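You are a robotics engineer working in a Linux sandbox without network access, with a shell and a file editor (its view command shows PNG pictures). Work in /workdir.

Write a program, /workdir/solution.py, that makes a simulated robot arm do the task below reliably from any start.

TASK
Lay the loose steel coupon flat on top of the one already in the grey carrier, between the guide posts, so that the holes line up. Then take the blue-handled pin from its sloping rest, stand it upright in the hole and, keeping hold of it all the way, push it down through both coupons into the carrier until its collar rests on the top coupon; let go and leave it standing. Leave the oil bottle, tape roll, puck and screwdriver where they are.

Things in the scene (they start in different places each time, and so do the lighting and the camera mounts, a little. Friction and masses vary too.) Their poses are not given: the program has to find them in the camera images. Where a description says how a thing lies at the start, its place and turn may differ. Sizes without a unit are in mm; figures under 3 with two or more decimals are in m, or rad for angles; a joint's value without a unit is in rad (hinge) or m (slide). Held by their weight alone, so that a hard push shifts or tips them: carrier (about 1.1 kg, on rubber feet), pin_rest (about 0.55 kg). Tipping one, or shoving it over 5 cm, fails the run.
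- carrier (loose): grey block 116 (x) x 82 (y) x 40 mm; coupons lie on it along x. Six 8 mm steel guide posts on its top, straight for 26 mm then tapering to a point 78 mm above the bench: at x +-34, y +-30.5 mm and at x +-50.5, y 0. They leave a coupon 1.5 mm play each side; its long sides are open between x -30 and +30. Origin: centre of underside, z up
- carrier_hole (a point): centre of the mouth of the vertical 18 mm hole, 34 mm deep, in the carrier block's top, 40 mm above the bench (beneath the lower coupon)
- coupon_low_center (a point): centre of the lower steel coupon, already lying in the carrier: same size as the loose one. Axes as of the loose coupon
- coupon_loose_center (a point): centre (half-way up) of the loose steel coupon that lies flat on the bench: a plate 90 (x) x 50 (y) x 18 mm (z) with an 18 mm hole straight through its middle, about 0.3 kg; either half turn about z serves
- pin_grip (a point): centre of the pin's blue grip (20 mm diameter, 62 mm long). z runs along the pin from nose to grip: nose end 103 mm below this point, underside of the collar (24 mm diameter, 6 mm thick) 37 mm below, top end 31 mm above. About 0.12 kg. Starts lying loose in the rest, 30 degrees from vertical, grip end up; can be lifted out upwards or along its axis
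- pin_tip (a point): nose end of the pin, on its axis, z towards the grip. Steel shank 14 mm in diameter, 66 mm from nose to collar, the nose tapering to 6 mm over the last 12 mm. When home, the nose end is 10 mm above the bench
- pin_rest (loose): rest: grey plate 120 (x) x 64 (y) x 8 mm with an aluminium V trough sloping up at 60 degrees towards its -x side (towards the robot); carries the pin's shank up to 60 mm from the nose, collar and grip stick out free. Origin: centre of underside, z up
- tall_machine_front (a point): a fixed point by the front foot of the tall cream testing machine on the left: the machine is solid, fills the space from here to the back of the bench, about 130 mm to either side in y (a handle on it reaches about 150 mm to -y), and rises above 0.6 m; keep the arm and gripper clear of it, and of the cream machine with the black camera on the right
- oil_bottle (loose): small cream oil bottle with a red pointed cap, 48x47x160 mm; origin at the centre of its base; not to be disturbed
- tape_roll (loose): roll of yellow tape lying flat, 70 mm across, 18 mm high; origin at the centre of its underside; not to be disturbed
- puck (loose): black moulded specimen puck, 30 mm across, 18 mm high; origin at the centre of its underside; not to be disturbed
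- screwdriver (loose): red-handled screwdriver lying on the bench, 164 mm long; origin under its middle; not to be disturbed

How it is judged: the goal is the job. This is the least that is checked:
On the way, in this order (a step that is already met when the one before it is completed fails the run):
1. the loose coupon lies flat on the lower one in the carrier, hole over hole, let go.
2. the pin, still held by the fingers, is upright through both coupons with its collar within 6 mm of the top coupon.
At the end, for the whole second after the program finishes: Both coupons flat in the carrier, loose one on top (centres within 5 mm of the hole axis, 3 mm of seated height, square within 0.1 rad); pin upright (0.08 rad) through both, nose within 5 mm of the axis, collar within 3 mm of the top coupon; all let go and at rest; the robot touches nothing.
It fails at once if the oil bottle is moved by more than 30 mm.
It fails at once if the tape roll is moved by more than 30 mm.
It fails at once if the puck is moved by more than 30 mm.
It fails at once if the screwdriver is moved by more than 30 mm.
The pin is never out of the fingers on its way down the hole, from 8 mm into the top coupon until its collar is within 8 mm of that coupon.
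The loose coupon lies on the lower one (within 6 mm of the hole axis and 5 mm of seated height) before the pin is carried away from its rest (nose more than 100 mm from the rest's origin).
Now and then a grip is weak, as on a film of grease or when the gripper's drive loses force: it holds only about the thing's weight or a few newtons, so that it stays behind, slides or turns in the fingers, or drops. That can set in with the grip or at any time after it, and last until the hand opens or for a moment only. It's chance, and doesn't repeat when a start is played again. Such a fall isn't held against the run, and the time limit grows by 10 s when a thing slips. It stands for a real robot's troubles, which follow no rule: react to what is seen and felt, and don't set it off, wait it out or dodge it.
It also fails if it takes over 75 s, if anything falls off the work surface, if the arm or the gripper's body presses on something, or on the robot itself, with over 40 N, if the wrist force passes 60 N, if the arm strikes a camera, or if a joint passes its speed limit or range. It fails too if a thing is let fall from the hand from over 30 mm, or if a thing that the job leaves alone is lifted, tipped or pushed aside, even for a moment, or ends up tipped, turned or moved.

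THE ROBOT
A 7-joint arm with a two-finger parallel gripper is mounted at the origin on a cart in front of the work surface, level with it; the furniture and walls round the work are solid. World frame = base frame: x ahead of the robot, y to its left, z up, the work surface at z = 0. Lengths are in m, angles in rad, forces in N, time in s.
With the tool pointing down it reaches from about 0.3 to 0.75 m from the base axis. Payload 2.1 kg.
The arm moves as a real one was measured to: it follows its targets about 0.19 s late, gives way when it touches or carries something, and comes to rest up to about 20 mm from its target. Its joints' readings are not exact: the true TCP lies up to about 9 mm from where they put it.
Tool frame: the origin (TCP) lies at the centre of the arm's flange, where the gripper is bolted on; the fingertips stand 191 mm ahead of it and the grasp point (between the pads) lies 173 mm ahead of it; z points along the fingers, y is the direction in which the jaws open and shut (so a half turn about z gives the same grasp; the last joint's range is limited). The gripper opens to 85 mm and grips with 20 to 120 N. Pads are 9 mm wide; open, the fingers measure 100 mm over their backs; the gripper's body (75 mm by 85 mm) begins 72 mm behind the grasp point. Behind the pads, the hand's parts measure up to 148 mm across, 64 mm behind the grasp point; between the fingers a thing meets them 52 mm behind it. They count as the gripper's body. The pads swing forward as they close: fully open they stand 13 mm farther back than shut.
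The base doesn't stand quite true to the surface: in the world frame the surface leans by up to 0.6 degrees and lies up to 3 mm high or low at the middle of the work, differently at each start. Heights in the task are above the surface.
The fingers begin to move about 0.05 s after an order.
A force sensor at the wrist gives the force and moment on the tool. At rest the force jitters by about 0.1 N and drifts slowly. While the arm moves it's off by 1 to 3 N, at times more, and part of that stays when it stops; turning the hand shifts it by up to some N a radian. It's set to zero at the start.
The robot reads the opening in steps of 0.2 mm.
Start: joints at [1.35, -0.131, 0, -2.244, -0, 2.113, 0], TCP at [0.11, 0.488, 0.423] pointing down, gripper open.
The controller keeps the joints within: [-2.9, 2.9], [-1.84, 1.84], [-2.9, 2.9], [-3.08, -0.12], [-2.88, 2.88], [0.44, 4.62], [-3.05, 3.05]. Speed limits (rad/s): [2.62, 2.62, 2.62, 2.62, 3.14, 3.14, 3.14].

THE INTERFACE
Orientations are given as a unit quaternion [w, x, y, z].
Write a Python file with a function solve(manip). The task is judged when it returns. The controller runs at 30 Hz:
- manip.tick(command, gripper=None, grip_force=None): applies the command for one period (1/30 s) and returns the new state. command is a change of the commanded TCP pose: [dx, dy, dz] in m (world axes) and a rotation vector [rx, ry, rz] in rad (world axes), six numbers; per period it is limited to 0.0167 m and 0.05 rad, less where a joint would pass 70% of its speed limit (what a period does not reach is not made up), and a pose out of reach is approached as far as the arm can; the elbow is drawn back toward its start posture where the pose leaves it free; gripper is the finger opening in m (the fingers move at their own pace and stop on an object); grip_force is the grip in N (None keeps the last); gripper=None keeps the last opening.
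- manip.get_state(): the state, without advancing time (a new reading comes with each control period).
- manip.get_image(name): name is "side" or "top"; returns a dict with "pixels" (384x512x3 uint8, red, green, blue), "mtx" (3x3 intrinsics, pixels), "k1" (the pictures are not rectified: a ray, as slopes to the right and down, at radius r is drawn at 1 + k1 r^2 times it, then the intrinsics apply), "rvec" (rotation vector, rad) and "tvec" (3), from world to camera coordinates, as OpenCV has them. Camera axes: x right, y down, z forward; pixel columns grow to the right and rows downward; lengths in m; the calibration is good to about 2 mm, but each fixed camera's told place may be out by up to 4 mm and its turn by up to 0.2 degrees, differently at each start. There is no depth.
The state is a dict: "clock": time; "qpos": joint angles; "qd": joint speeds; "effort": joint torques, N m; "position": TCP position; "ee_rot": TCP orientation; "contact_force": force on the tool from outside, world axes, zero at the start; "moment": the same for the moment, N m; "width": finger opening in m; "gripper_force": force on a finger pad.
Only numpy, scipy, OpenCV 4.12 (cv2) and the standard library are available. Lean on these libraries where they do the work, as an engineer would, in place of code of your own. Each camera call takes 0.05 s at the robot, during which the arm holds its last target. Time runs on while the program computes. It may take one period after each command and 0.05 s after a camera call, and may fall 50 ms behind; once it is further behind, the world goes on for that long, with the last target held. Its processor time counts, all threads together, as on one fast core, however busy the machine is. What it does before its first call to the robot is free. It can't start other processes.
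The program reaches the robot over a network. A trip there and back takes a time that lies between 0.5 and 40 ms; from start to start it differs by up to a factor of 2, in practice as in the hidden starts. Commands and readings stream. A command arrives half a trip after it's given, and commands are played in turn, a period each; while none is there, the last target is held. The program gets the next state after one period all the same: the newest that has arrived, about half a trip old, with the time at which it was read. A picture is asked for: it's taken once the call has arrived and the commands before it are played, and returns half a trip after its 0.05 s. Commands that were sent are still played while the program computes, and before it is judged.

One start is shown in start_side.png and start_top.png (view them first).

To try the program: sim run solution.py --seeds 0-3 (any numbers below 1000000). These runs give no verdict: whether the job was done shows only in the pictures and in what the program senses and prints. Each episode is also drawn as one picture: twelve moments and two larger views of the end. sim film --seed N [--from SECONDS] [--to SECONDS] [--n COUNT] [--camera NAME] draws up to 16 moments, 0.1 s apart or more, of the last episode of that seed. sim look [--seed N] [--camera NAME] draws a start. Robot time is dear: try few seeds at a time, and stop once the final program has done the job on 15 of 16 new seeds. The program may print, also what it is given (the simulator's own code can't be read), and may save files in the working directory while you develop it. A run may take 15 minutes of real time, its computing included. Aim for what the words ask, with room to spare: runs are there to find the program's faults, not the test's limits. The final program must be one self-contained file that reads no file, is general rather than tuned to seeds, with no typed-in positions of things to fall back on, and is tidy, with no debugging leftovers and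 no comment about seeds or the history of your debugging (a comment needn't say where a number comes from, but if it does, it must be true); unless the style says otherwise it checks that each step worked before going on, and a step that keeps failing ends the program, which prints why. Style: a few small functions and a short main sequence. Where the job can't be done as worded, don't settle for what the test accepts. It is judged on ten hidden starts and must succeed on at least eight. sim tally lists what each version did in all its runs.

```bash
cd /workdir; ls -la; sim --help; nproc; python3 -c "import numpy,scipy,cv2;print(numpy.__version__,scipy.__version__,cv2.__version__)"
```

View /workdir/start_side.png

View /workdir/start_top.png

```text
total 572
drwxr-xr-x  3 agent agent   4096 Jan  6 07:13 .
drwxr-xr-x 23 root  root    4096 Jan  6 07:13 ..
drwxr-xr-x  2 agent agent   4096 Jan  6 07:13 pics
-rw-r--r--  1 agent agent 309612 Jan  1  1970 start_side.png
-rw-r--r--  1 agent agent 258841 Jan  1  1970 start_top.png
usage: sim [-h] {run,look,film,tally} ...

positional arguments:
  {run,look,film,tally}

options:
  -h, --help            show this help message and exit
4
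2.3.5 1.16.1 4.12.0
```

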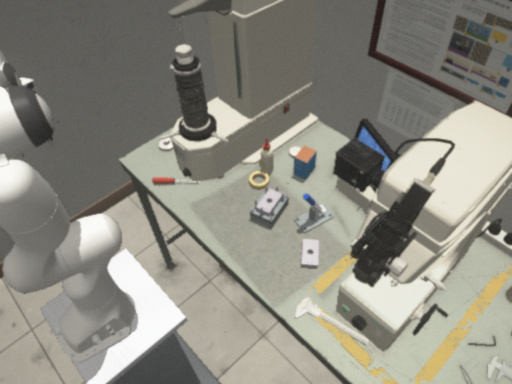

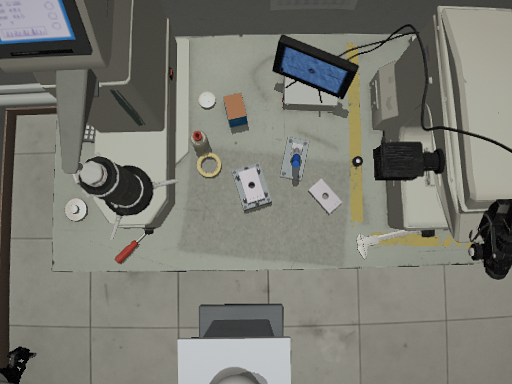

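```bash
cd /workdir; for c in run look film tally; do sim $c --help; done; ls pics; sim look --seed 1; sim look --seed 2 --camera top; ls pics
```

```text
usage: sim run [-h] [--seeds SEEDS] [--film] program

positional arguments:
  program

options:
  -h, --help     show this help message and exit
  --seeds SEEDS
  --film
usage: sim look [-h] [--seed SEED] [--camera CAMERA]

options:
  -h, --help       show this help message and exit
  --seed SEED
  --camera CAMERA
usage: sim film [-h] [--seed SEED] [--from START] [--to STOP] [--n N]
                [--camera CAMERA]

options:
  -h, --help       show this help message and exit
  --seed SEED
  --from START
  --to STOP
  --n N
  --camera CAMERA
usage: sim tally [-h] [program]

positional arguments:
  program

options:
  -h, --help  show this help message and exit
picture: /workdir/pics/look_1.png
picture: /workdir/pics/look_2.png
look_1.png
look_2.png
```

View /workdir/pics/look_1.png

View /workdir/pics/look_2.png

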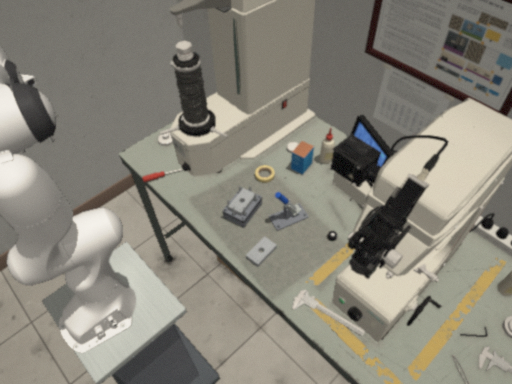

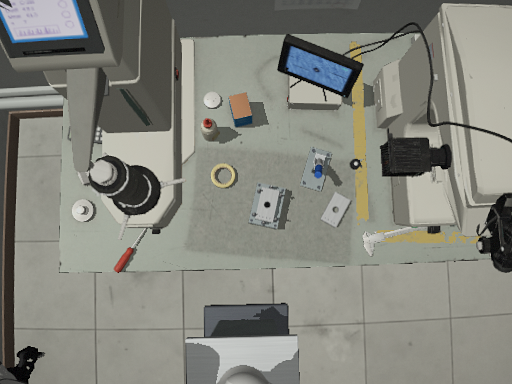

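```bash
cd /workdir; mkdir -p data; cat > grab.py <<'E'
import pickle, glob, numpy as np
def solve(manip):
    d={'state':manip.get_state()}
    for c in ('top','side'):
        d[c]=[manip.get_image(c) for _ in range(3)]
    n=len(glob.glob('/workdir/data/s*.pkl'))
    import time
    pickle.dump(d,open('/workdir/data/s_%d.pkl'%time.time_ns(),'wb'))
    print(d['state'])
    for c in ('top','side'):
        print({k:v for k,v in d[c][0].items() if k!='pixels'})
E
time sim run grab.py --seeds 0-1; ls data pics
```

```text
seed 0: ran (1.71 s)
  peaks (forces smoothed over 0.04 s; joint_speed as a share of its limit): {'wrist_N': 0.07, 'joint_speed': 0.0}
  printed:
    {'clock': 0.0, 'qpos': array([ 1.34996975e+00, -1.28397619e-01,  5.86763588e-05, -2.24485668e+00,
           -1.83309426e-07,  2.11258944e+00,  5.76644391e-05]), 'qd': array([-1.04614058e-03,  5.35345292e-05, -2.91816928e-04,  4.70365920e-04,
            6.79030279e-04,  1.59505940e-03,  1.68956171e-04]), 'effort': array([-4.28270286e-02, -2.70647325e+01, -1.60360754e-01,  2.34627819e+01,
            6.80169737e-01,  2.48973070e+00, -1.50952204e-02]), 'position': array([0.1094884 , 0.48786189, 0.42082631]), 'ee_rot': array([ 0.00121211,  0.78071475,  0.62488458, -0.00150807]), 'contact_force': array([0., 0., 0.]), 'moment': array([-0.00192328, -0.00124405, -0.00289292]), 'gripper_force': 0.0, 'width': 0.085466}
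    {'mtx': array([[493.31702209,   0.        , 251.57186368],
           [  0.        , 493.31702209, 183.1257558 ],
           [  0.        ,   0.        ,   1.        ]]), 'k1': -0.14673394577471463, 'rvec': array([ 2.14589633, -2.13775442,  0.15708551]), 'tvec': array([-0.03052469,  0.60078787,  1.32358271])}
    {'mtx': array([[407.22257591,   0.        , 267.19391884],
           [  0.        , 407.22257591, 190.78321766],
           [  0.        ,   0.        ,   1.        ]]), 'k1': -0.06615148092247294, 'rvec': array([ 2.25766844, -0.9493887 ,  0.33215203]), 'tvec': array([-0.44371506,  0.34814101,  1.15085468])}
seed 1: ran (1.72 s)
  peaks (forces smoothed over 0.04 s; joint_speed as a share of its limit): {'wrist_N': 0.04, 'joint_speed': 0.0}
  printed:
    {'clock': 0.0, 'qpos': array([ 1.35000654e+00, -1.28336992e-01,  4.94879538e-06, -2.24487726e+00,
            1.03723383e-05,  2.11268272e+00, -1.53549322e-05]), 'qd': array([-0.00068619, -0.00040594,  0.00081226,  0.00043985,  0.00057387,
            0.00107558,  0.00031654]), 'effort': array([-2.20924307e-01, -2.68553164e+01, -3.58772974e-01,  2.35314912e+01,
            6.84549048e-01,  2.50871504e+00, -1.54390228e-02]), 'position': array([0.10949886, 0.48787029, 0.42079473]), 'ee_rot': array([ 0.00120206,  0.7806988 ,  0.62490452, -0.00150838]), 'contact_force': array([0., 0., 0.]), 'moment': array([ 0.00285476, -0.00653157,  0.00193243]), 'gripper_force': 0.0, 'width': 0.085466}
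    {'mtx': array([[493.31702209,   0.        , 251.57186368],
           [  0.        , 493.31702209, 183.1257558 ],
           [  0.        ,   0.        ,   1.        ]]), 'k1': -0.14673394577471463, 'rvec': array([ 2.14401134, -2.18476347,  0.13496612]), 'tvec': array([-0.03728381,  0.57078182,  1.33625958])}
    {'mtx': array([[407.22257591,   0.        , 267.19391884],
           [  0.        , 407.22257591, 190.78321766],
           [  0.        ,   0.        ,   1.        ]]), 'k1': -0.06615148092247294, 'rvec': array([ 2.30331689, -0.94603115,  0.3188756 ]), 'tvec': array([-0.45581938,  0.33268941,  1.17080475])}
2 run
data:
s_1799219619129131767.pkl
s_1799219619738434352.pkl

pics:
look_1.png
look_2.png

real	0m5.198s
user	0m0.023s
sys	0m0.000s
```

```bash
cd /workdir; sim run grab.py --seeds 2-15 >/dev/null; i=0; for f in $(ls data/s_*.pkl); do mv $f data/start$i.pkl; i=$((i+1)); done; ls data
cat > util.py <<'E'
import pickle, numpy as np, cv2
def load(i): return pickle.load(open(f'/workdir/data/start{i}.pkl','rb'))
def proj(im,P):
    return cv2.projectPoints(np.asarray(P,float).reshape(-1,3),im['rvec'],im['tvec'],im['mtx'],np.array([im['k1'],0,0,0]))[0].reshape(-1,2)
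def save(n,a): cv2.imwrite('/workdir/pics/'+n+'.png',a[...,::-1])
E
python3 -c "
from util import *
for c,box in (('top',(170,110,380,260)),('side',(190,140,370,290))):
    T=[]
    for i in range(16):
        d=load(i); im=d[c][0]
        R=cv2.Rodrigues(im['rvec'])[0]; print(c,i,(-R.T@im['tvec']).round(3), np.std(d[c][0]['pixels'].astype(float)-d[c][1]['pixels']).round(2))
        a=im['pixels'][box[1]:box[3],box[0]:box[2]]
        T.append(cv2.resize(a,None,fx=2.2,fy=2.2,interpolation=cv2.INTER_CUBIC))
    save('all_'+c,np.vstack([np.hstack(T[k:k+4]) for k in range(0,16,4)]))
"
```

View /workdir/pics/all_top.png

View /workdir/pics/all_side.png

```text
start0.pkl
start1.pkl
start10.pkl
start11.pkl
start12.pkl
start13.pkl
start14.pkl
start15.pkl
start2.pkl
start3.pkl
start4.pkl
start5.pkl
start6.pkl
start7.pkl
start8.pkl
start9.pkl
top 0 [ 0.41  -0.036  1.394] 1.22
top 1 [ 0.396 -0.033  1.398] 1.18
top 2 [ 0.38  -0.054  1.418] 1.21
top 3 [ 0.384 -0.048  1.41 ] 1.23
top 4 [ 0.408 -0.036  1.394] 1.21
top 5 [ 0.374 -0.05   1.419] 1.28
top 6 [ 0.393 -0.06   1.423] 1.24
top 7 [ 0.394 -0.038  1.39 ] 1.33
top 8 [ 0.38  -0.039  1.416] 1.26
top 9 [ 0.378 -0.03   1.41 ] 1.23
top 10 [ 0.396 -0.046  1.426] 1.14
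top 11 [ 0.37  -0.039  1.422] 1.25
top 12 [ 0.406 -0.057  1.399] 1.14
top 13 [ 0.371 -0.035  1.386] 1.23
top 14 [ 0.368 -0.039  1.389] 1.16
top 15 [ 0.374 -0.064  1.385] 1.14
side 0 [ 0.002 -0.668  1.115] 2.36
side 1 [-0.025 -0.68   1.086] 2.38
side 2 [-0.005 -0.683  1.098] 2.31
side 3 [-0.036 -0.682  1.09 ] 2.44
side 4 [-0.012 -0.665  1.118] 2.39
side 5 [ 0.005 -0.688  1.088] 2.42
side 6 [-0.014 -0.683  1.115] 2.43
side 7 [-0.028 -0.703  1.073] 2.24
side 8 [ 1.00e-03 -6.91e-01  1.10e+00] 2.22
side 9 [ 0.008 -0.664  1.104] 2.25
side 10 [-0.003 -0.66   1.088] 2.25
side 11 [-0.009 -0.682  1.105] 2.34
side 12 [ 0.008 -0.695  1.091] 2.31
side 13 [-0.025 -0.673  1.086] 2.31
side 14 [ 0.003 -0.656  1.09 ] 2.43
side 15 [ 0.005 -0.701  1.095] 2.51
```

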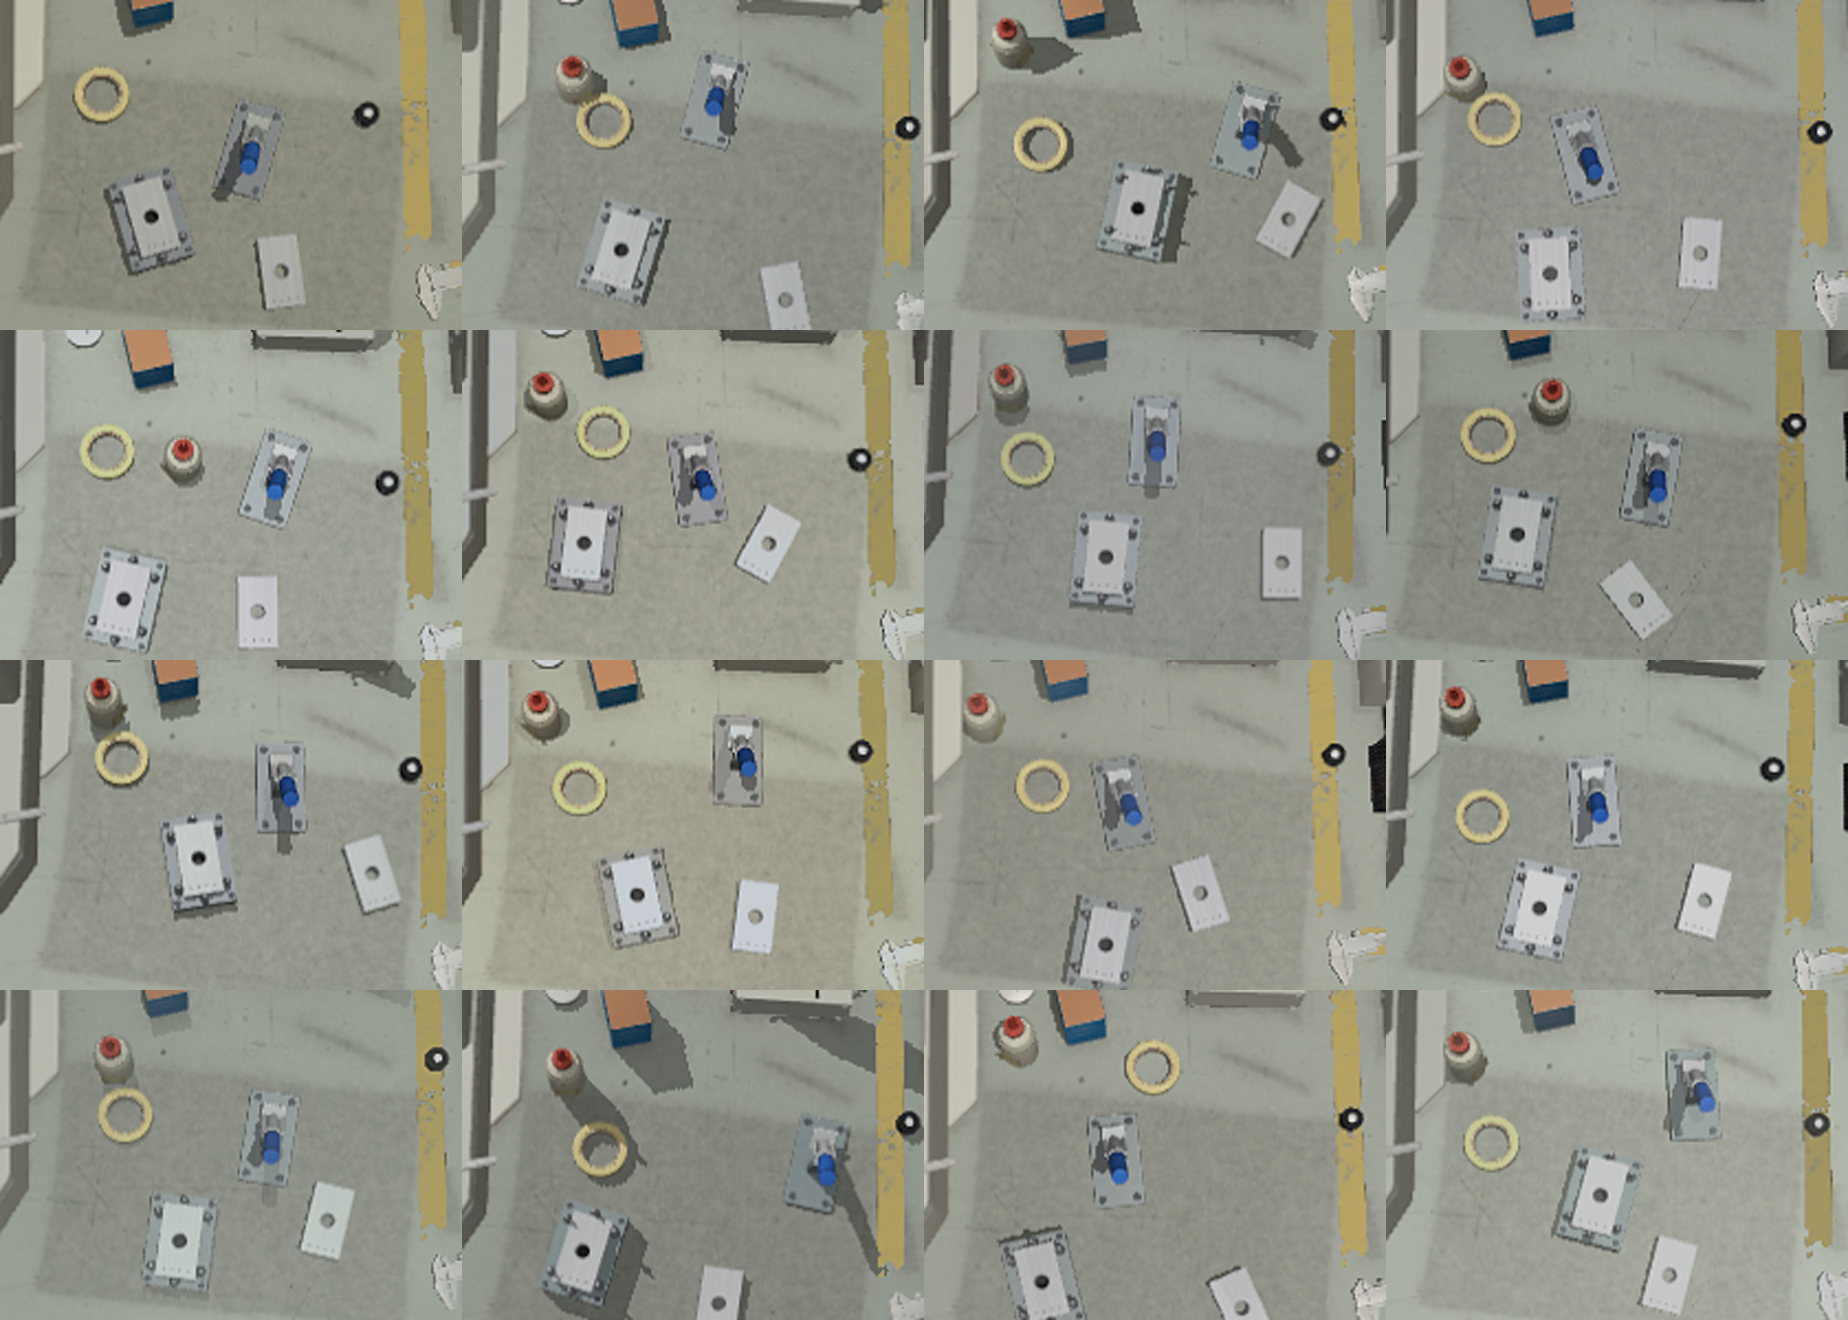

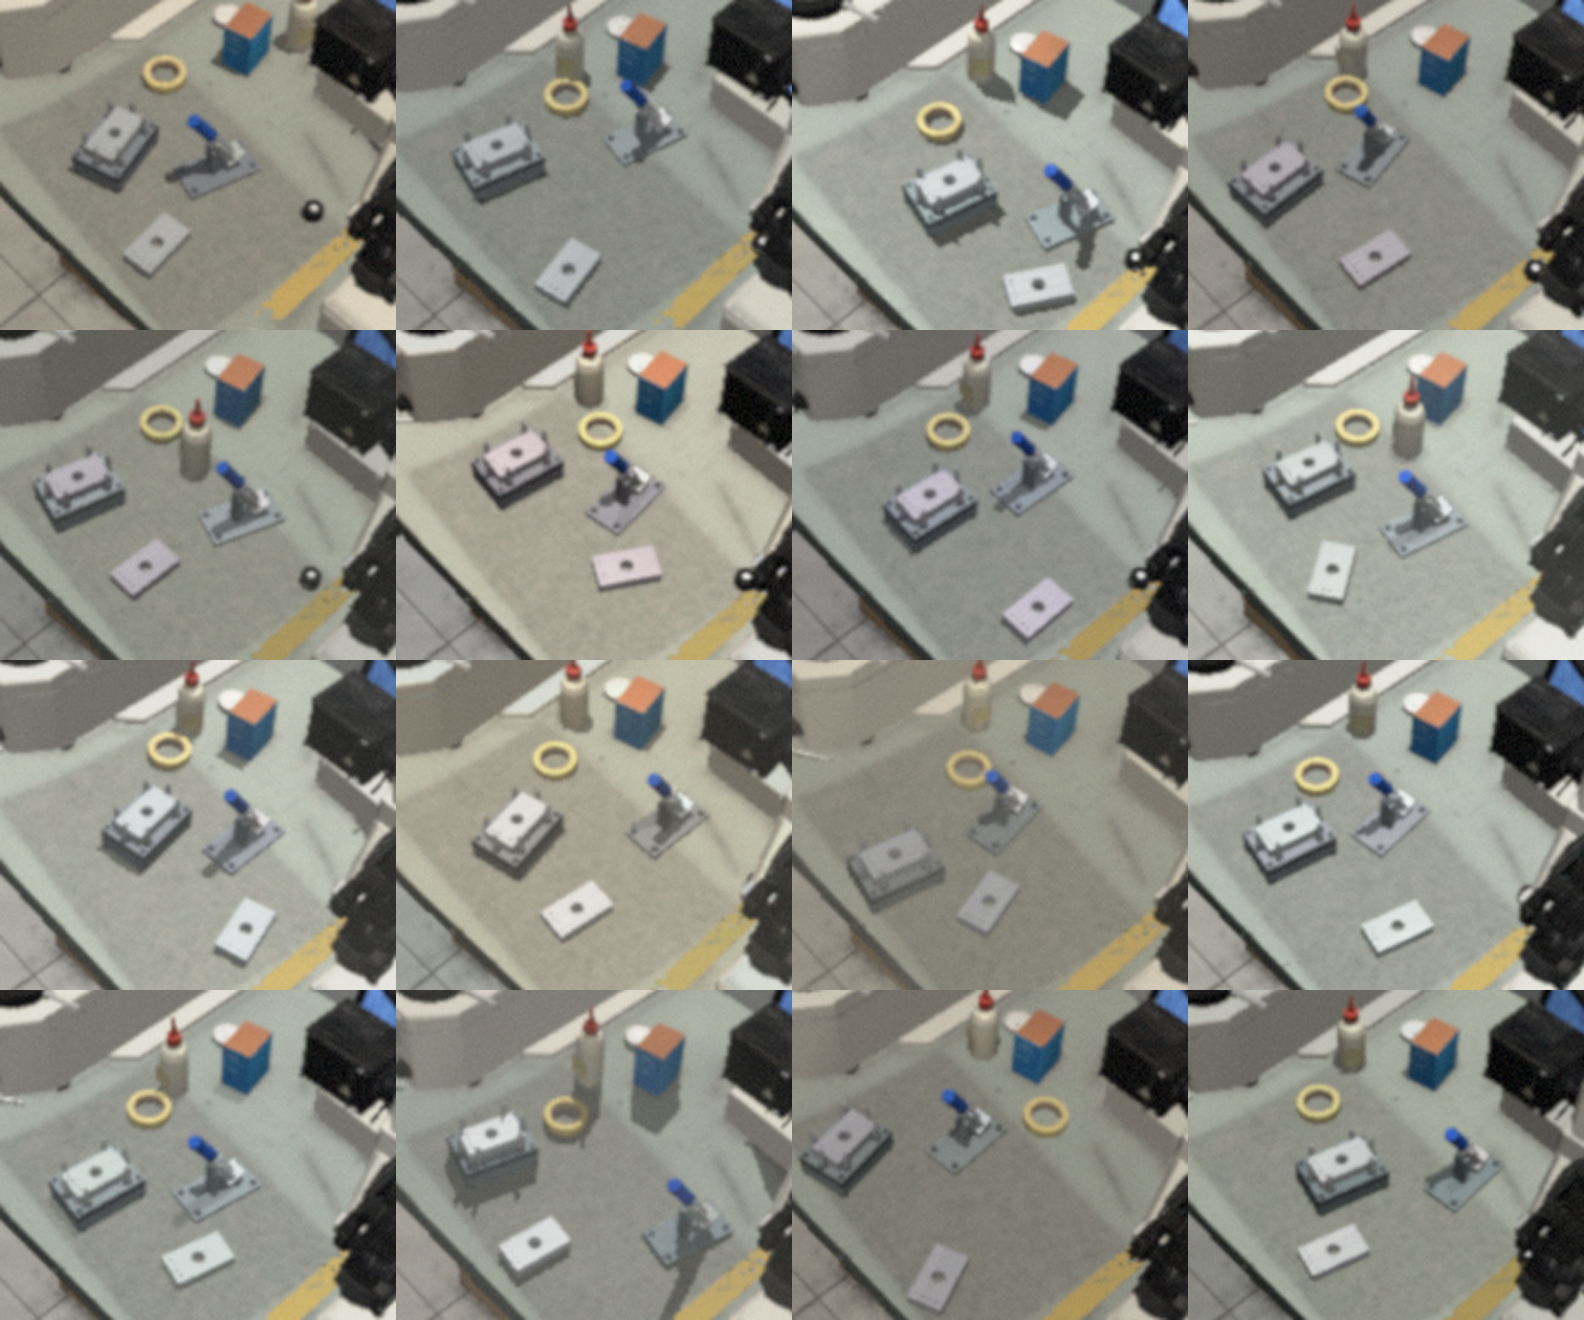

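```bash
cd /workdir; cat >> util.py <<'E'
def ortho(im,z,x0,x1,y0,y1,res,px=None):
    xs=np.arange(x1,x0,-res); ys=np.arange(y1,y0,-res)
    X,Y=np.meshgrid(xs,ys,indexing='ij')
    uv=proj(im,np.c_[X.ravel(),Y.ravel(),np.full(X.size,z)]).reshape(*X.shape,2).astype(np.float32)
    return cv2.remap(im['pixels'] if px is None else px,uv[...,0],uv[...,1],cv2.INTER_CUBIC)
E
python3 -c "
from util import *
T=[]
for i in (2,10):
  d=load(i)
  T.append(np.hstack([cv2.resize(d['top'][0]['pixels'][130:260,220:360],None,fx=7,fy=7,interpolation=cv2.INTER_CUBIC),cv2.resize(d['side'][0]['pixels'][160:290,210:350],None,fx=7,fy=7,interpolation=cv2.INTER_CUBIC)]))
save('z',np.vstack(T))
save('o',ortho(load(2)['top'][0],0,0.1,1.0,-0.6,0.6,0.001))
"
```

View /workdir/pics/z.png

View /workdir/pics/o.png

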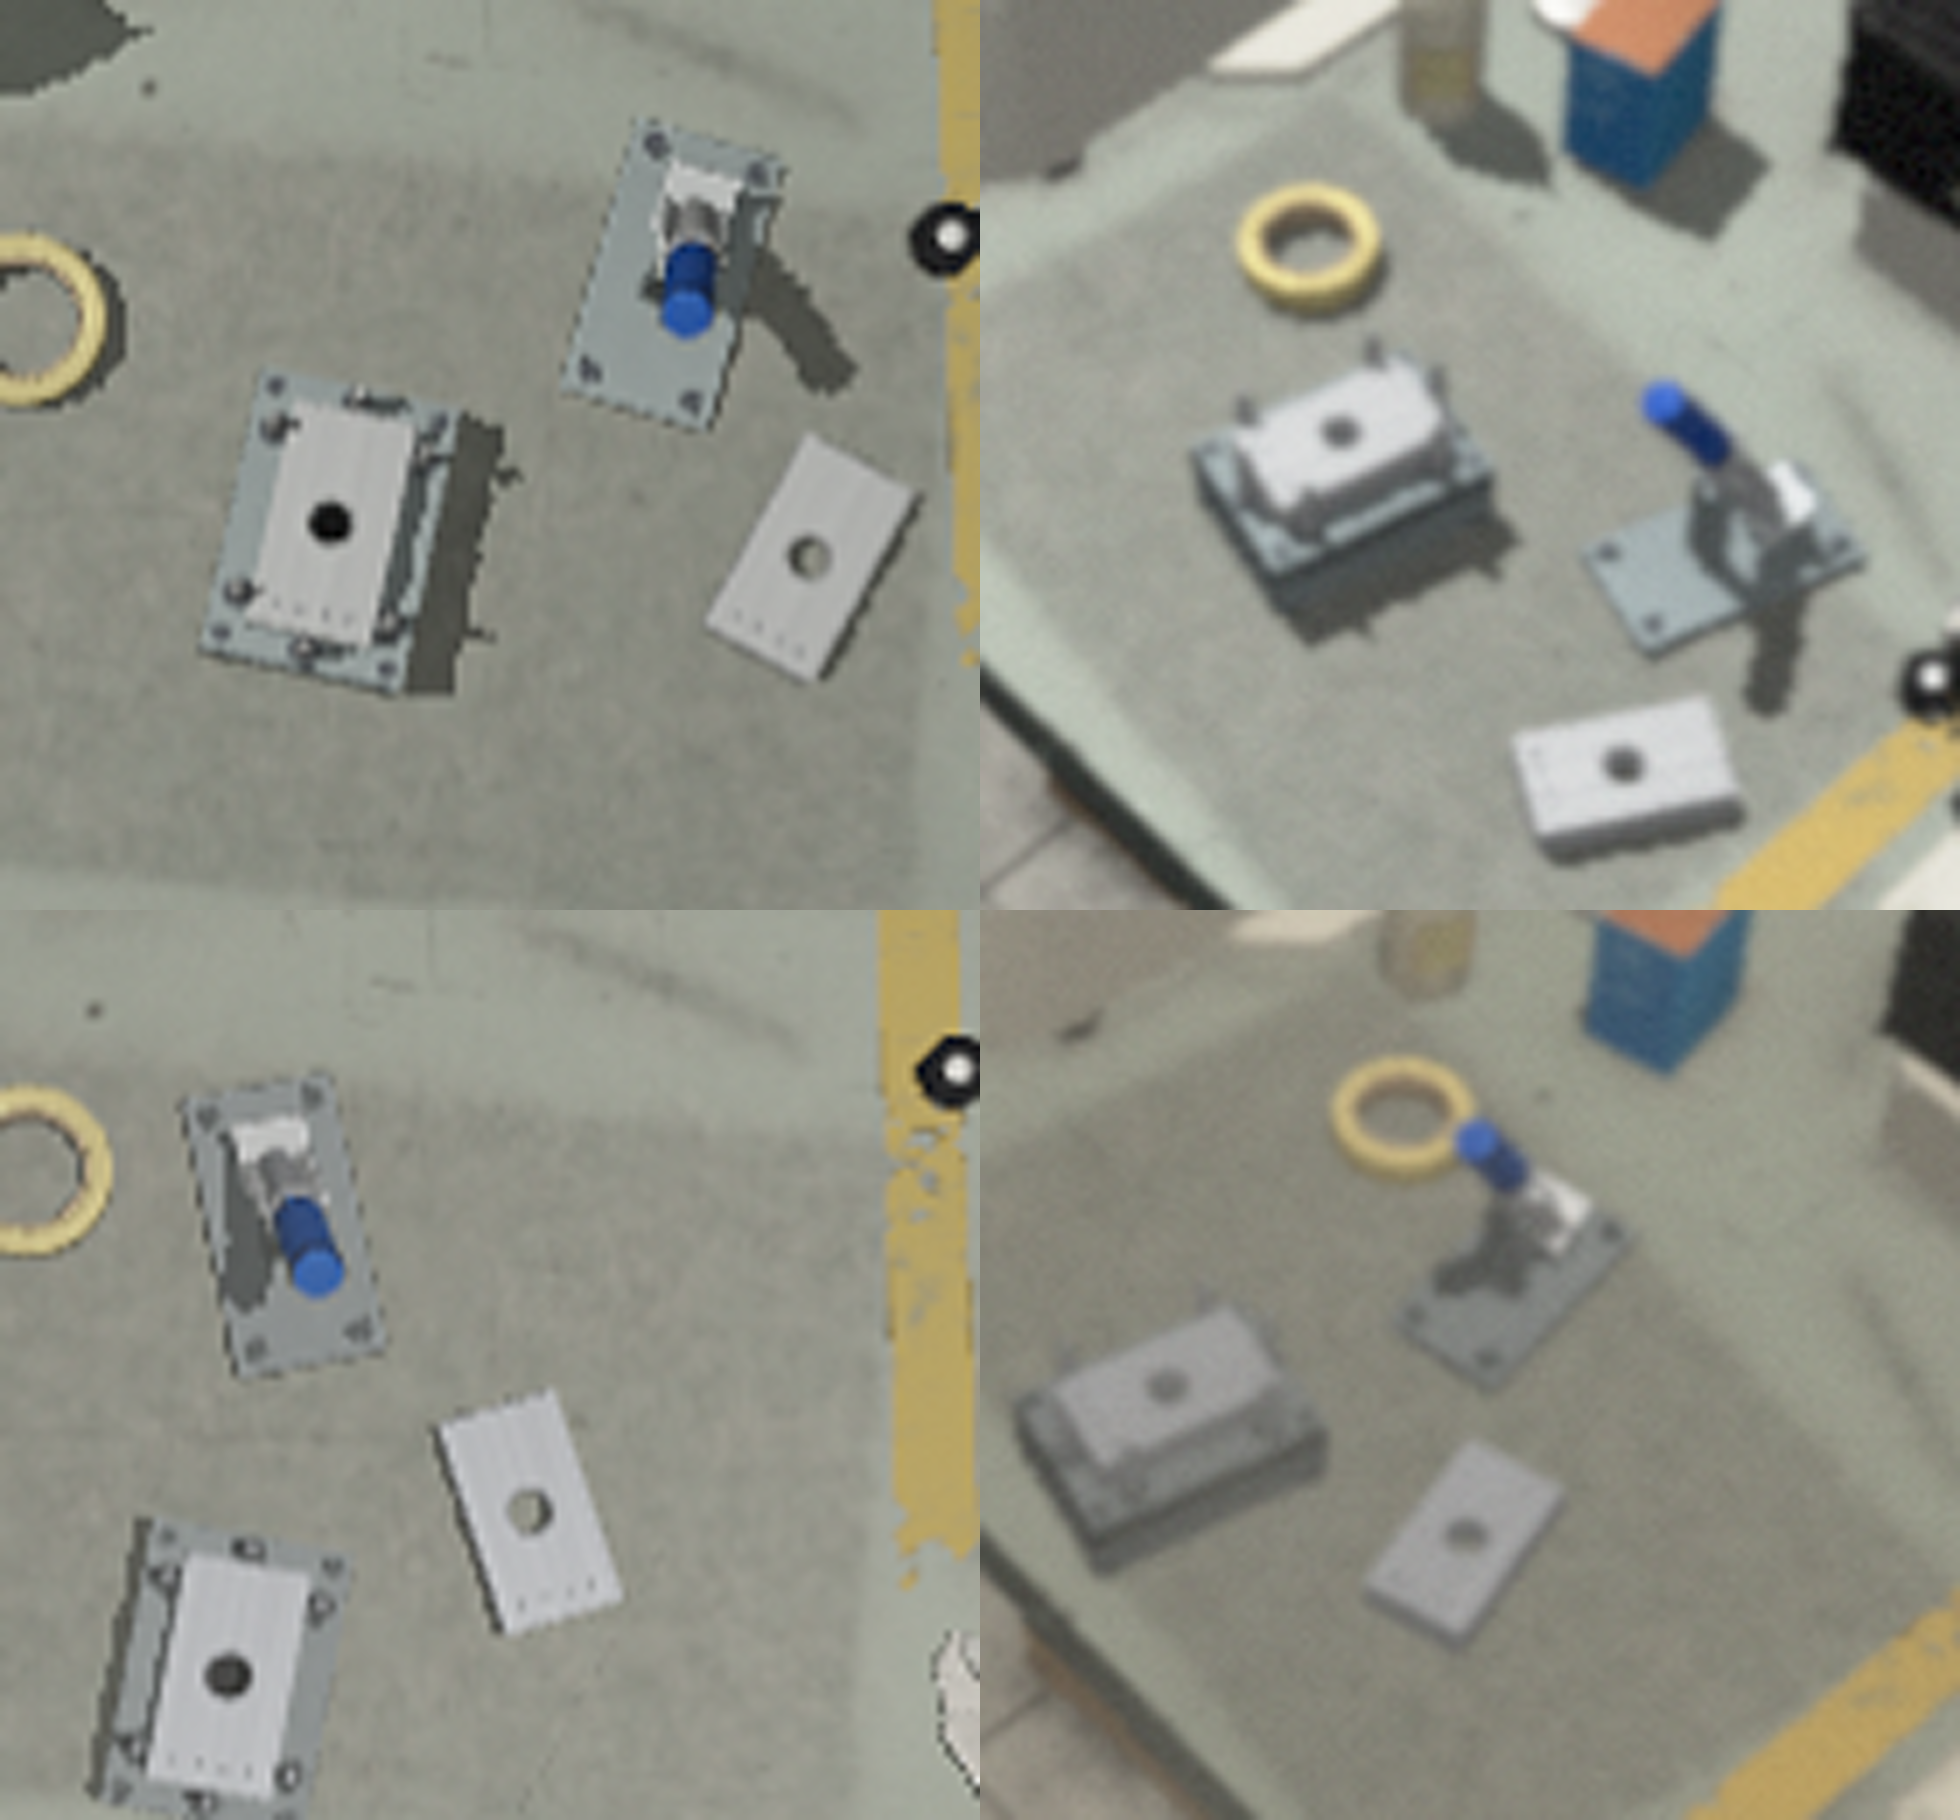

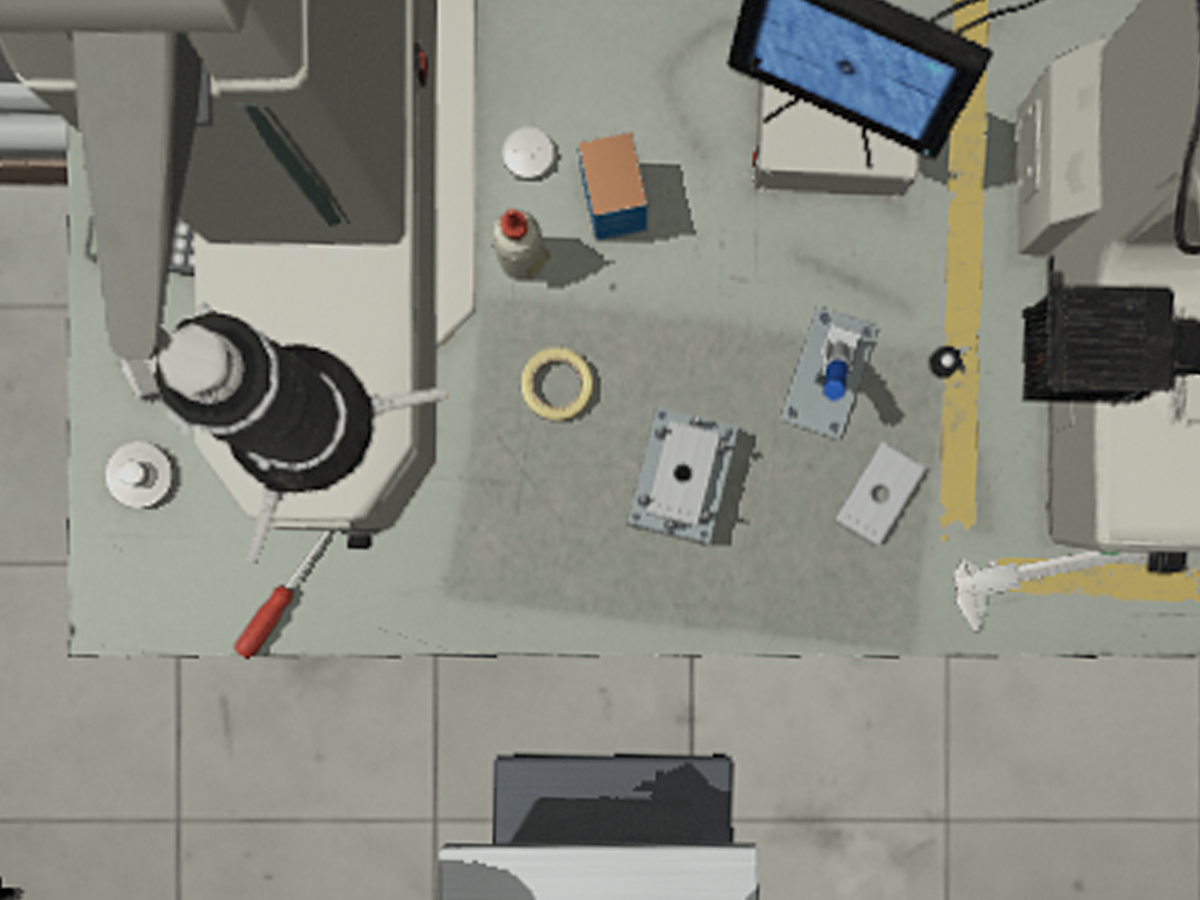

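```bash
cd /workdir; cat > vis.py <<'E'
import numpy as np, cv2
from scipy.optimize import differential_evolution
from scipy.spatial.transform import Rotation as Rot

class View:
    def __init__(s, shot, shift=0.0):
        s.R = cv2.Rodrigues(np.asarray(shot['rvec'],float))[0]
        s.eye = -s.R.T @ shot['tvec'] + shift
        s.mtx, s.k1 = np.asarray(shot['mtx']), shot['k1']
        s.rgb = shot['pixels'].astype(np.float32)
        s.grey = s.rgb.mean(2)
    def project(s, P):
        c = (P - s.eye) @ s.R.T
        xy = c[..., :2] / c[..., 2:]
        xy *= 1 + s.k1 * (xy[..., :1]**2 + xy[..., 1:]**2)
        return xy * np.diag(s.mtx)[:2] + s.mtx[:2, 2]
    def sample(s, img, P):
        return cv2.remap(img, s.project(P).astype(np.float32), None, cv2.INTER_LINEAR)
    def ray(s, uv):
        xy = cv2.undistortPoints(np.float64(uv).reshape(-1,1,2), s.mtx, np.array([s.k1,0,0,0.]))[:,0]
        d = np.c_[xy, np.ones(len(xy))] @ s.R
        return d / np.linalg.norm(d,axis=1,keepdims=True)

def outline(inset):
    t = np.linspace(-1, 1, 19); u = np.linspace(-1, 1, 11); a = np.linspace(0, 2*np.pi, 14, endpoint=False)
    pts = [np.c_[.042*t, np.full(19, s*(.025-inset))] for s in (-1,1)]
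    pts += [np.c_[np.full(11, s*(.045-inset)), .022*u] for s in (-1,1)]
    pts.append((.009+inset)*np.c_[np.cos(a), np.sin(a)])
    return np.c_[np.vstack(pts), np.zeros(74)]

def coupon_score(views, P, R, inset=.002):
    tot = 0
    for v in views:
        i, o = (v.sample(v.grey, P[:,None] + outline(k) @ R.transpose(0,2,1)) for k in (inset,-inset))
        tot = tot + np.tanh((i-o)/(i+10)/.3).mean(1)
    return tot/len(views)

def best(score, centre, span, it=30):
    centre=np.asarray(centre,float); span=np.asarray(span,float)
    r = differential_evolution(lambda x: -score(x.T), np.c_[centre-span, centre+span], vectorized=True, updating='deferred', popsize=15, maxiter=it, polish=False, tol=1e-4, rng=0, x0=centre, mutation=(.4,.8), recombination=.9)
    return r.x, -r.fun
def yawR(a): return Rot.from_rotvec(np.outer(a,[0,0,1])).as_matrix()

def candidates(top, z=.04):
    res=.002
    X,Y=np.meshgrid(np.arange(.3,.85,res),np.arange(-.47,.25,res),indexing='ij')
    g=np.log(top.sample(top.grey,np.dstack([X,Y,np.full(X.shape,z)]))+10)
    angs=np.arange(-np.pi/2,np.pi/2,np.pi/30); S=[]
    for a in angs:
        k=np.zeros((61,61),np.float32)
        for sgn in (1,-1):
            ij=np.rint((outline(sgn*.0035)@yawR([a])[0].T)[:,:2]/res+30).astype(int)
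            np.add.at(k,tuple(ij.T),sgn/74)
        S.append(cv2.filter2D(g,-1,k))
    S=np.array(S); m=S.max(0); out=[]
    for _ in range(5):
        i,j=np.unravel_index(m.argmax(),m.shape)
        out.append((np.array([X[i,j],Y[i,j],z]),angs[S[:,i,j].argmax()],m[i,j]))
        m[np.hypot(X-X[i,j],Y-Y[i,j])<.04]=-9
    return out
E
cat > t1.py <<'E'
from util import *; from vis import *; import time
for n in range(16):
    d=load(n); top,side=View(d['top'][0]),View(d['side'][0]); t=time.time()
    C=candidates(top); t1=time.time()-t
    print(n,[round(float(c[2]),2) for c in C],round(t1,2))
    for p,a,s in C:
        t=time.time()
        x,sc=best(lambda x:coupon_score([top],np.c_[x[:,:2],np.full(len(x),p[2])],yawR(x[:,2])),[*p[:2],a],[.005,.005,.1])
        p=np.r_[x[:2],p[2]]; res=[]
        for z in (.018,.058):
            q=top.eye+(p-top.eye)*(z-top.eye[2])/(p[2]-top.eye[2])
            y,s2=best(lambda y:coupon_score([side],np.c_[y[:,:2],np.full(len(y),z)],yawR(y[:,2])),[*q[:2],x[2]],[.015,.015,.05])
            res.append((round(s2,2),z,((y[:2]-q[:2])*1e3).round(1),round(np.degrees(y[2]-x[2]),1)))
        if sc>.15: print('   ',x.round(3),round(sc,2),max(res,key=lambda r:r[0]),round(min(r[0] for r in res),2),round(time.time()-t,2))
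E
python3 t1.py | sed 's/np.float[0-9]*//g'
```

```text
0 [0.58, 0.56, 0.39, 0.38, 0.37] 0.15
    [ 0.501 -0.01   0.267] 0.76 ((0.49), 0.058, array([ 3.6, -7.7]), (0.2)) 0.39 0.07
    [ 0.847 -0.28   0.099] 0.33 ((0.3), 0.058, array([13.5,  1.1]), (-1.6)) 0.11 0.07
    [ 0.43  -0.171  0.101] 0.64 ((0.47), 0.018, array([ 3.8, -7.7]), (0.9)) 0.1 0.07
    [ 0.558 -0.455 -1.541] 0.26 ((0.25), 0.018, array([ 1.1, 10.5]), (1.1)) 0.24 0.07
    [ 0.632 -0.39   0.019] 0.3 ((0.37), 0.058, array([-9.6,  7.4]), (2.8)) 0.25 0.07
1 [0.54, 0.37, 0.33, 0.31, 0.3] 0.15
    [ 0.491 -0.002 -0.291] 0.7 ((0.5), 0.058, array([-5.6,  2.3]), (0.9)) 0.34 0.06
    [ 0.565 -0.464 -1.567] 0.26 ((0.23), 0.058, array([-11.4,   7.2]), (2.1)) 0.14 0.06
    [ 0.828 -0.267  1.176] 0.38 ((0.21), 0.018, array([15. , -5.4]), (2.9)) 0.2 0.06
    [ 0.851 -0.299 -0.246] 0.36 ((0.21), 0.018, array([5.8, 4.8]), (0.1)) 0.21 0.06
    [ 0.636 -0.399 -0.006] 0.26 ((0.13), 0.018, array([-3. , 12.1]), (-0.9)) 0.13 0.06
2 [0.63, 0.48, 0.39, 0.35, 0.34] 0.14
    [ 0.524 -0.082 -0.252] 0.73 ((0.53), 0.058, array([-0.9,  4.4]), (0.3)) 0.38 0.07
    [ 0.569 -0.465 -1.541] 0.26 ((0.15), 0.018, array([-9.5, 11.2]), (2.8)) 0.09 0.07
    [ 0.503 -0.274 -0.538] 0.69 ((0.57), 0.018, array([-0.9,  3.9]), (-0.4)) 0.46 0.06
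    [ 0.64  -0.388  0.01 ] 0.25 ((0.24), 0.018, array([2.5, 8.3]), (0.4)) 0.22 0.06
    [ 0.562  0.198 -0.205] 0.3 ((0.02), 0.058, array([12.2, -1.2]), (-1.9)) -0.01 0.06
3 [0.42, 0.4, 0.38, 0.36, 0.33] 0.14
    [ 0.849 -0.29   0.047] 0.35 ((0.2), 0.018, array([ 4.3, -9.9]), (-2.8)) 0.14 0.07
    [ 0.56  -0.468 -1.609] 0.26 ((0.22), 0.058, array([-7.6,  6.3]), (2.8)) 0.15 0.06
    [ 0.439 -0.016  0.047] 0.65 ((0.53), 0.058, array([-0.3, -2.1]), (0.8)) 0.43 0.06
    [ 0.634 -0.392 -0.022] 0.28 ((0.25), 0.058, array([  1. , -12.8]), (2.8)) 0.12 0.07
    [ 0.8   -0.274 -0.519] 0.27 ((0.16), 0.018, array([-15., -15.]), (2.2)) 0.09 0.07
4 [0.55, 0.47, 0.45, 0.41, 0.39] 0.14
    [ 0.845 -0.286  0.078] 0.39 ((0.27), 0.058, array([14. ,  8.1]), (2.9)) 0.09 0.07
    [ 0.62  -0.394  0.01 ] 0.37 ((0.32), 0.058, array([ 6.3, 11. ]), (2.8)) 0.16 0.06
    [ 0.475  0.025 -0.255] 0.64 ((0.49), 0.058, array([ 3.4, -0.9]), (1.2)) 0.4 0.06
    [ 0.794 -0.273 -0.386] 0.27 ((0.17), 0.058, array([12.3,  4.2]), (2.9)) 0.0 0.07
    [ 0.554 -0.475 -1.512] 0.3 ((0.21), 0.058, array([-7.9, 11.1]), (0.5)) 0.16 0.07
5 [0.64, 0.56, 0.47, 0.41, 0.4] 0.14
    [ 0.849 -0.286  0.098] 0.37 ((0.22), 0.018, array([  6.1, -11.3]), (0.5)) 0.2 0.07
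    [ 0.528  0.032 -0.131] 0.78 ((0.55), 0.058, array([-0.1,  1.8]), (0.4)) 0.43 0.06
    [ 0.64  -0.393  0.061] 0.31 ((0.2), 0.018, array([-7.8, 10.1]), (-0.4)) 0.19 0.06
    [ 0.794 -0.282 -0.322] 0.28 ((0.23), 0.018, array([ 14.3, -12.1]), (2.8)) 0.07 0.07
    [ 0.566 -0.444 -1.547] 0.26 ((0.2), 0.018, array([-15. ,   4.8]), (2.9)) 0.14 0.07
6 [0.41, 0.37, 0.27, 0.24, 0.23] 0.14
    [ 0.496 -0.053 -0.074] 0.64 ((0.53), 0.058, array([4.7, 6.2]), (-0.0)) 0.41 0.06
    [ 0.494 -0.279  0.002] 0.7 ((0.6), 0.058, array([-12.6, -14.7]), (-0.1)) 0.59 0.06
    [ 0.64  -0.385  0.019] 0.24 ((0.27), 0.018, array([14.9,  8.3]), (-2.5)) 0.24 0.06
    [ 0.851 -0.288  0.1  ] 0.3 ((0.23), 0.018, array([ -2.3, -11.7]), (-1.1)) 0.14 0.06
    [ 0.547 -0.416  0.016] 0.3 ((0.13), 0.018, array([ 2.6, 10.4]), (-0.8)) 0.13 0.06
7 [0.5, 0.48, 0.39, 0.37, 0.35] 0.14
    [ 0.633 -0.396 -0.016] 0.33 ((0.09), 0.058, array([14.7, 14.7]), (1.6)) 0.03 0.06
    [ 0.526 -0.002 -0.171] 0.69 ((0.52), 0.058, array([-3.4,  2.4]), (1.1)) 0.42 0.06
    [ 0.561 -0.466 -1.522] 0.27 ((0.17), 0.058, array([-4.2,  9.1]), (-1.2)) 0.1 0.07
    [ 0.689 -0.405 -0.228] 0.31 ((0.04), 0.018, array([14.9, -0.7]), (-2.4)) 0.0 0.07
    [ 0.847 -0.294 -0.005] 0.26 ((0.21), 0.058, array([-11.1,  15. ]), (2.8)) 0.15 0.07
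8 [0.61, 0.48, 0.42, 0.41, 0.36] 0.14
    [ 0.546 -0.049  0.162] 0.74 ((0.55), 0.058, array([-10.4,   2.3]), (1.3)) 0.38 0.06
    [ 0.843 -0.307 -1.491] 0.23 ((0.22), 0.058, array([-1.2, 12.5]), (2.8)) 0.15 0.07
    [ 0.651 -0.391  0.059] 0.27 ((0.1), 0.058, array([-5.1,  4.6]), (2.8)) 0.07 0.07
    [ 0.529 -0.271  0.293] 0.68 ((0.54), 0.018, array([-8.9,  3.4]), (0.4)) 0.24 0.06
    [ 0.577 -0.471 -1.616] 0.28 ((0.1), 0.018, array([ 15. , -13.4]), (-2.8)) 0.1 0.07
9 [0.53, 0.52, 0.47, 0.44, 0.39] 0.14
    [ 0.502 -0.041  0.17 ] 0.75 ((0.57), 0.058, array([ 1.5, -5.6]), (0.5)) 0.47 0.06
    [ 0.85  -0.289  0.064] 0.39 ((0.25), 0.058, array([11.7,  6.2]), (2.5)) 0.09 0.07
    [ 0.636 -0.396 -0.023] 0.37 ((0.21), 0.058, array([-15. ,   9.6]), (2.9)) 0.12 0.07
    [ 0.65  -0.471  0.038] 0.38 ((0.24), 0.018, array([ 2.5, -3.6]), (-2.9)) 0.15 0.07
    [ 0.796 -0.285 -0.287] 0.27 ((0.17), 0.058, array([12.6,  5.7]), (2.8)) 0.07 0.06
10 [0.52, 0.51, 0.44, 0.36, 0.36] 0.14
    [ 0.85  -0.285  0.079] 0.35 ((0.26), 0.058, array([11.9, 12.5]), (-2.8)) 0.11 0.07
    [ 0.428 -0.06  -0.212] 0.73 ((0.36), 0.058, array([-0.4,  6. ]), (0.3)) 0.22 0.07
    [ 0.63  -0.389  0.03 ] 0.3 ((0.26), 0.058, array([-0.3, 12.5]), (2.9)) 0.11 0.07
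    [ 0.491 -0.183  0.28 ] 0.67 ((0.39), 0.018, array([-0.7,  4.6]), (0.1)) 0.35 0.06
    [ 0.564 -0.455 -1.563] 0.26 ((0.23), 0.058, array([-14.2,  -3. ]), (1.1)) 0.21 0.07
11 [0.45, 0.45, 0.44, 0.4, 0.39] 0.14
    [ 0.479 -0.016 -0.191] 0.64 ((0.57), 0.058, array([-3.8,  0.1]), (1.4)) 0.44 0.07
    [ 0.636 -0.384 -0.014] 0.26 ((0.21), 0.018, array([-1.3, 13.5]), (2.8)) 0.2 0.07
    [ 0.85  -0.286  0.079] 0.39 ((0.26), 0.058, array([ 7.5, 14. ]), (1.8)) 0.22 0.07
    [ 0.565 -0.441 -1.583] 0.29 ((0.2), 0.018, array([-14.9,   9.7]), (2.9)) 0.12 0.07
    [ 0.494 -0.227 -0.248] 0.72 ((0.6), 0.018, array([-2.5,  0.5]), (0.0)) 0.26 0.07
12 [0.42, 0.36, 0.28, 0.26, 0.22] 0.14
    [ 0.462 -0.031 -0.15 ] 0.71 ((0.52), 0.058, array([-3.5,  0.7]), (1.1)) 0.39 0.06
    [ 0.484 -0.217 -0.268] 0.7 ((0.58), 0.018, array([-4.4,  0.4]), (0.1)) 0.15 0.07
    [ 0.631 -0.387  0.019] 0.28 ((0.13), 0.018, array([ 3.4, 15. ]), (0.9)) 0.13 0.06
    [ 0.849 -0.287  0.097] 0.3 ((0.22), 0.018, array([9.8, 3.8]), (0.5)) 0.22 0.07
    [ 0.561 -0.445 -1.559] 0.25 ((0.21), 0.018, array([-5.5, 11.2]), (2.9)) 0.1 0.06
13 [0.66, 0.51, 0.49, 0.48, 0.41] 0.14
    [ 0.478  0.035 -0.287] 0.76 ((0.51), 0.058, array([7.8, 2.7]), (0.7)) 0.2 0.06
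    [ 0.415 -0.134 -0.143] 0.8 ((0.6), 0.018, array([7.1, 2.6]), (0.7)) 0.35 0.06
    [ 0.563 -0.461 -1.506] 0.27 ((0.21), 0.058, array([-2.5,  4.5]), (-1.9)) 0.13 0.07
    [ 0.844 -0.287  0.086] 0.39 ((0.18), 0.018, array([-6.2,  6.5]), (-2.9)) 0.16 0.07
    [ 0.82  -0.261  1.164] 0.43 ((0.16), 0.018, array([ -2.1, -11.9]), (-2.1)) 0.1 0.07
14 [0.53, 0.44, 0.38, 0.36, 0.36] 0.14
    [0.443 0.045 0.217] 0.73 ((0.46), 0.058, array([-0.7, -7. ]), (-0.9)) 0.41 0.06
    [ 0.85  -0.282  0.076] 0.35 ((0.26), 0.058, array([12.9,  7.9]), (2.0)) 0.09 0.07
    [ 0.404 -0.202  0.386] 0.73 ((0.48), 0.018, array([-0.3, -5.3]), (0.2)) 0.17 0.07
    [ 0.796 -0.279 -0.288] 0.24 ((0.19), 0.058, array([13. ,  9.6]), (2.3)) 0.09 0.06
    [ 0.643 -0.389  0.058] 0.28 ((0.23), 0.018, array([-9.9, -9. ]), (0.2)) 0.19 0.07
15 [0.44, 0.41, 0.29, 0.28, 0.27] 0.14
    [ 0.533 -0.075 -0.27 ] 0.74 ((0.58), 0.058, array([-3.6, -4.1]), (0.6)) 0.4 0.06
    [ 0.848 -0.285  0.036] 0.34 ((0.22), 0.018, array([-7.6, -2.1]), (0.1)) 0.17 0.07
    [ 0.64  -0.384  0.012] 0.24 ((0.25), 0.058, array([ 4.2, -9.4]), (2.3)) 0.15 0.06
    [ 0.433 -0.16  -0.273] 0.6 ((0.59), 0.018, array([-3.6, -4.2]), (-0.1)) 0.21 0.07
    [ 0.549 -0.409 -0.021] 0.31 ((0.1), 0.018, array([14.8, -0. ]), (-2.2)) 0.08 0.06
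```

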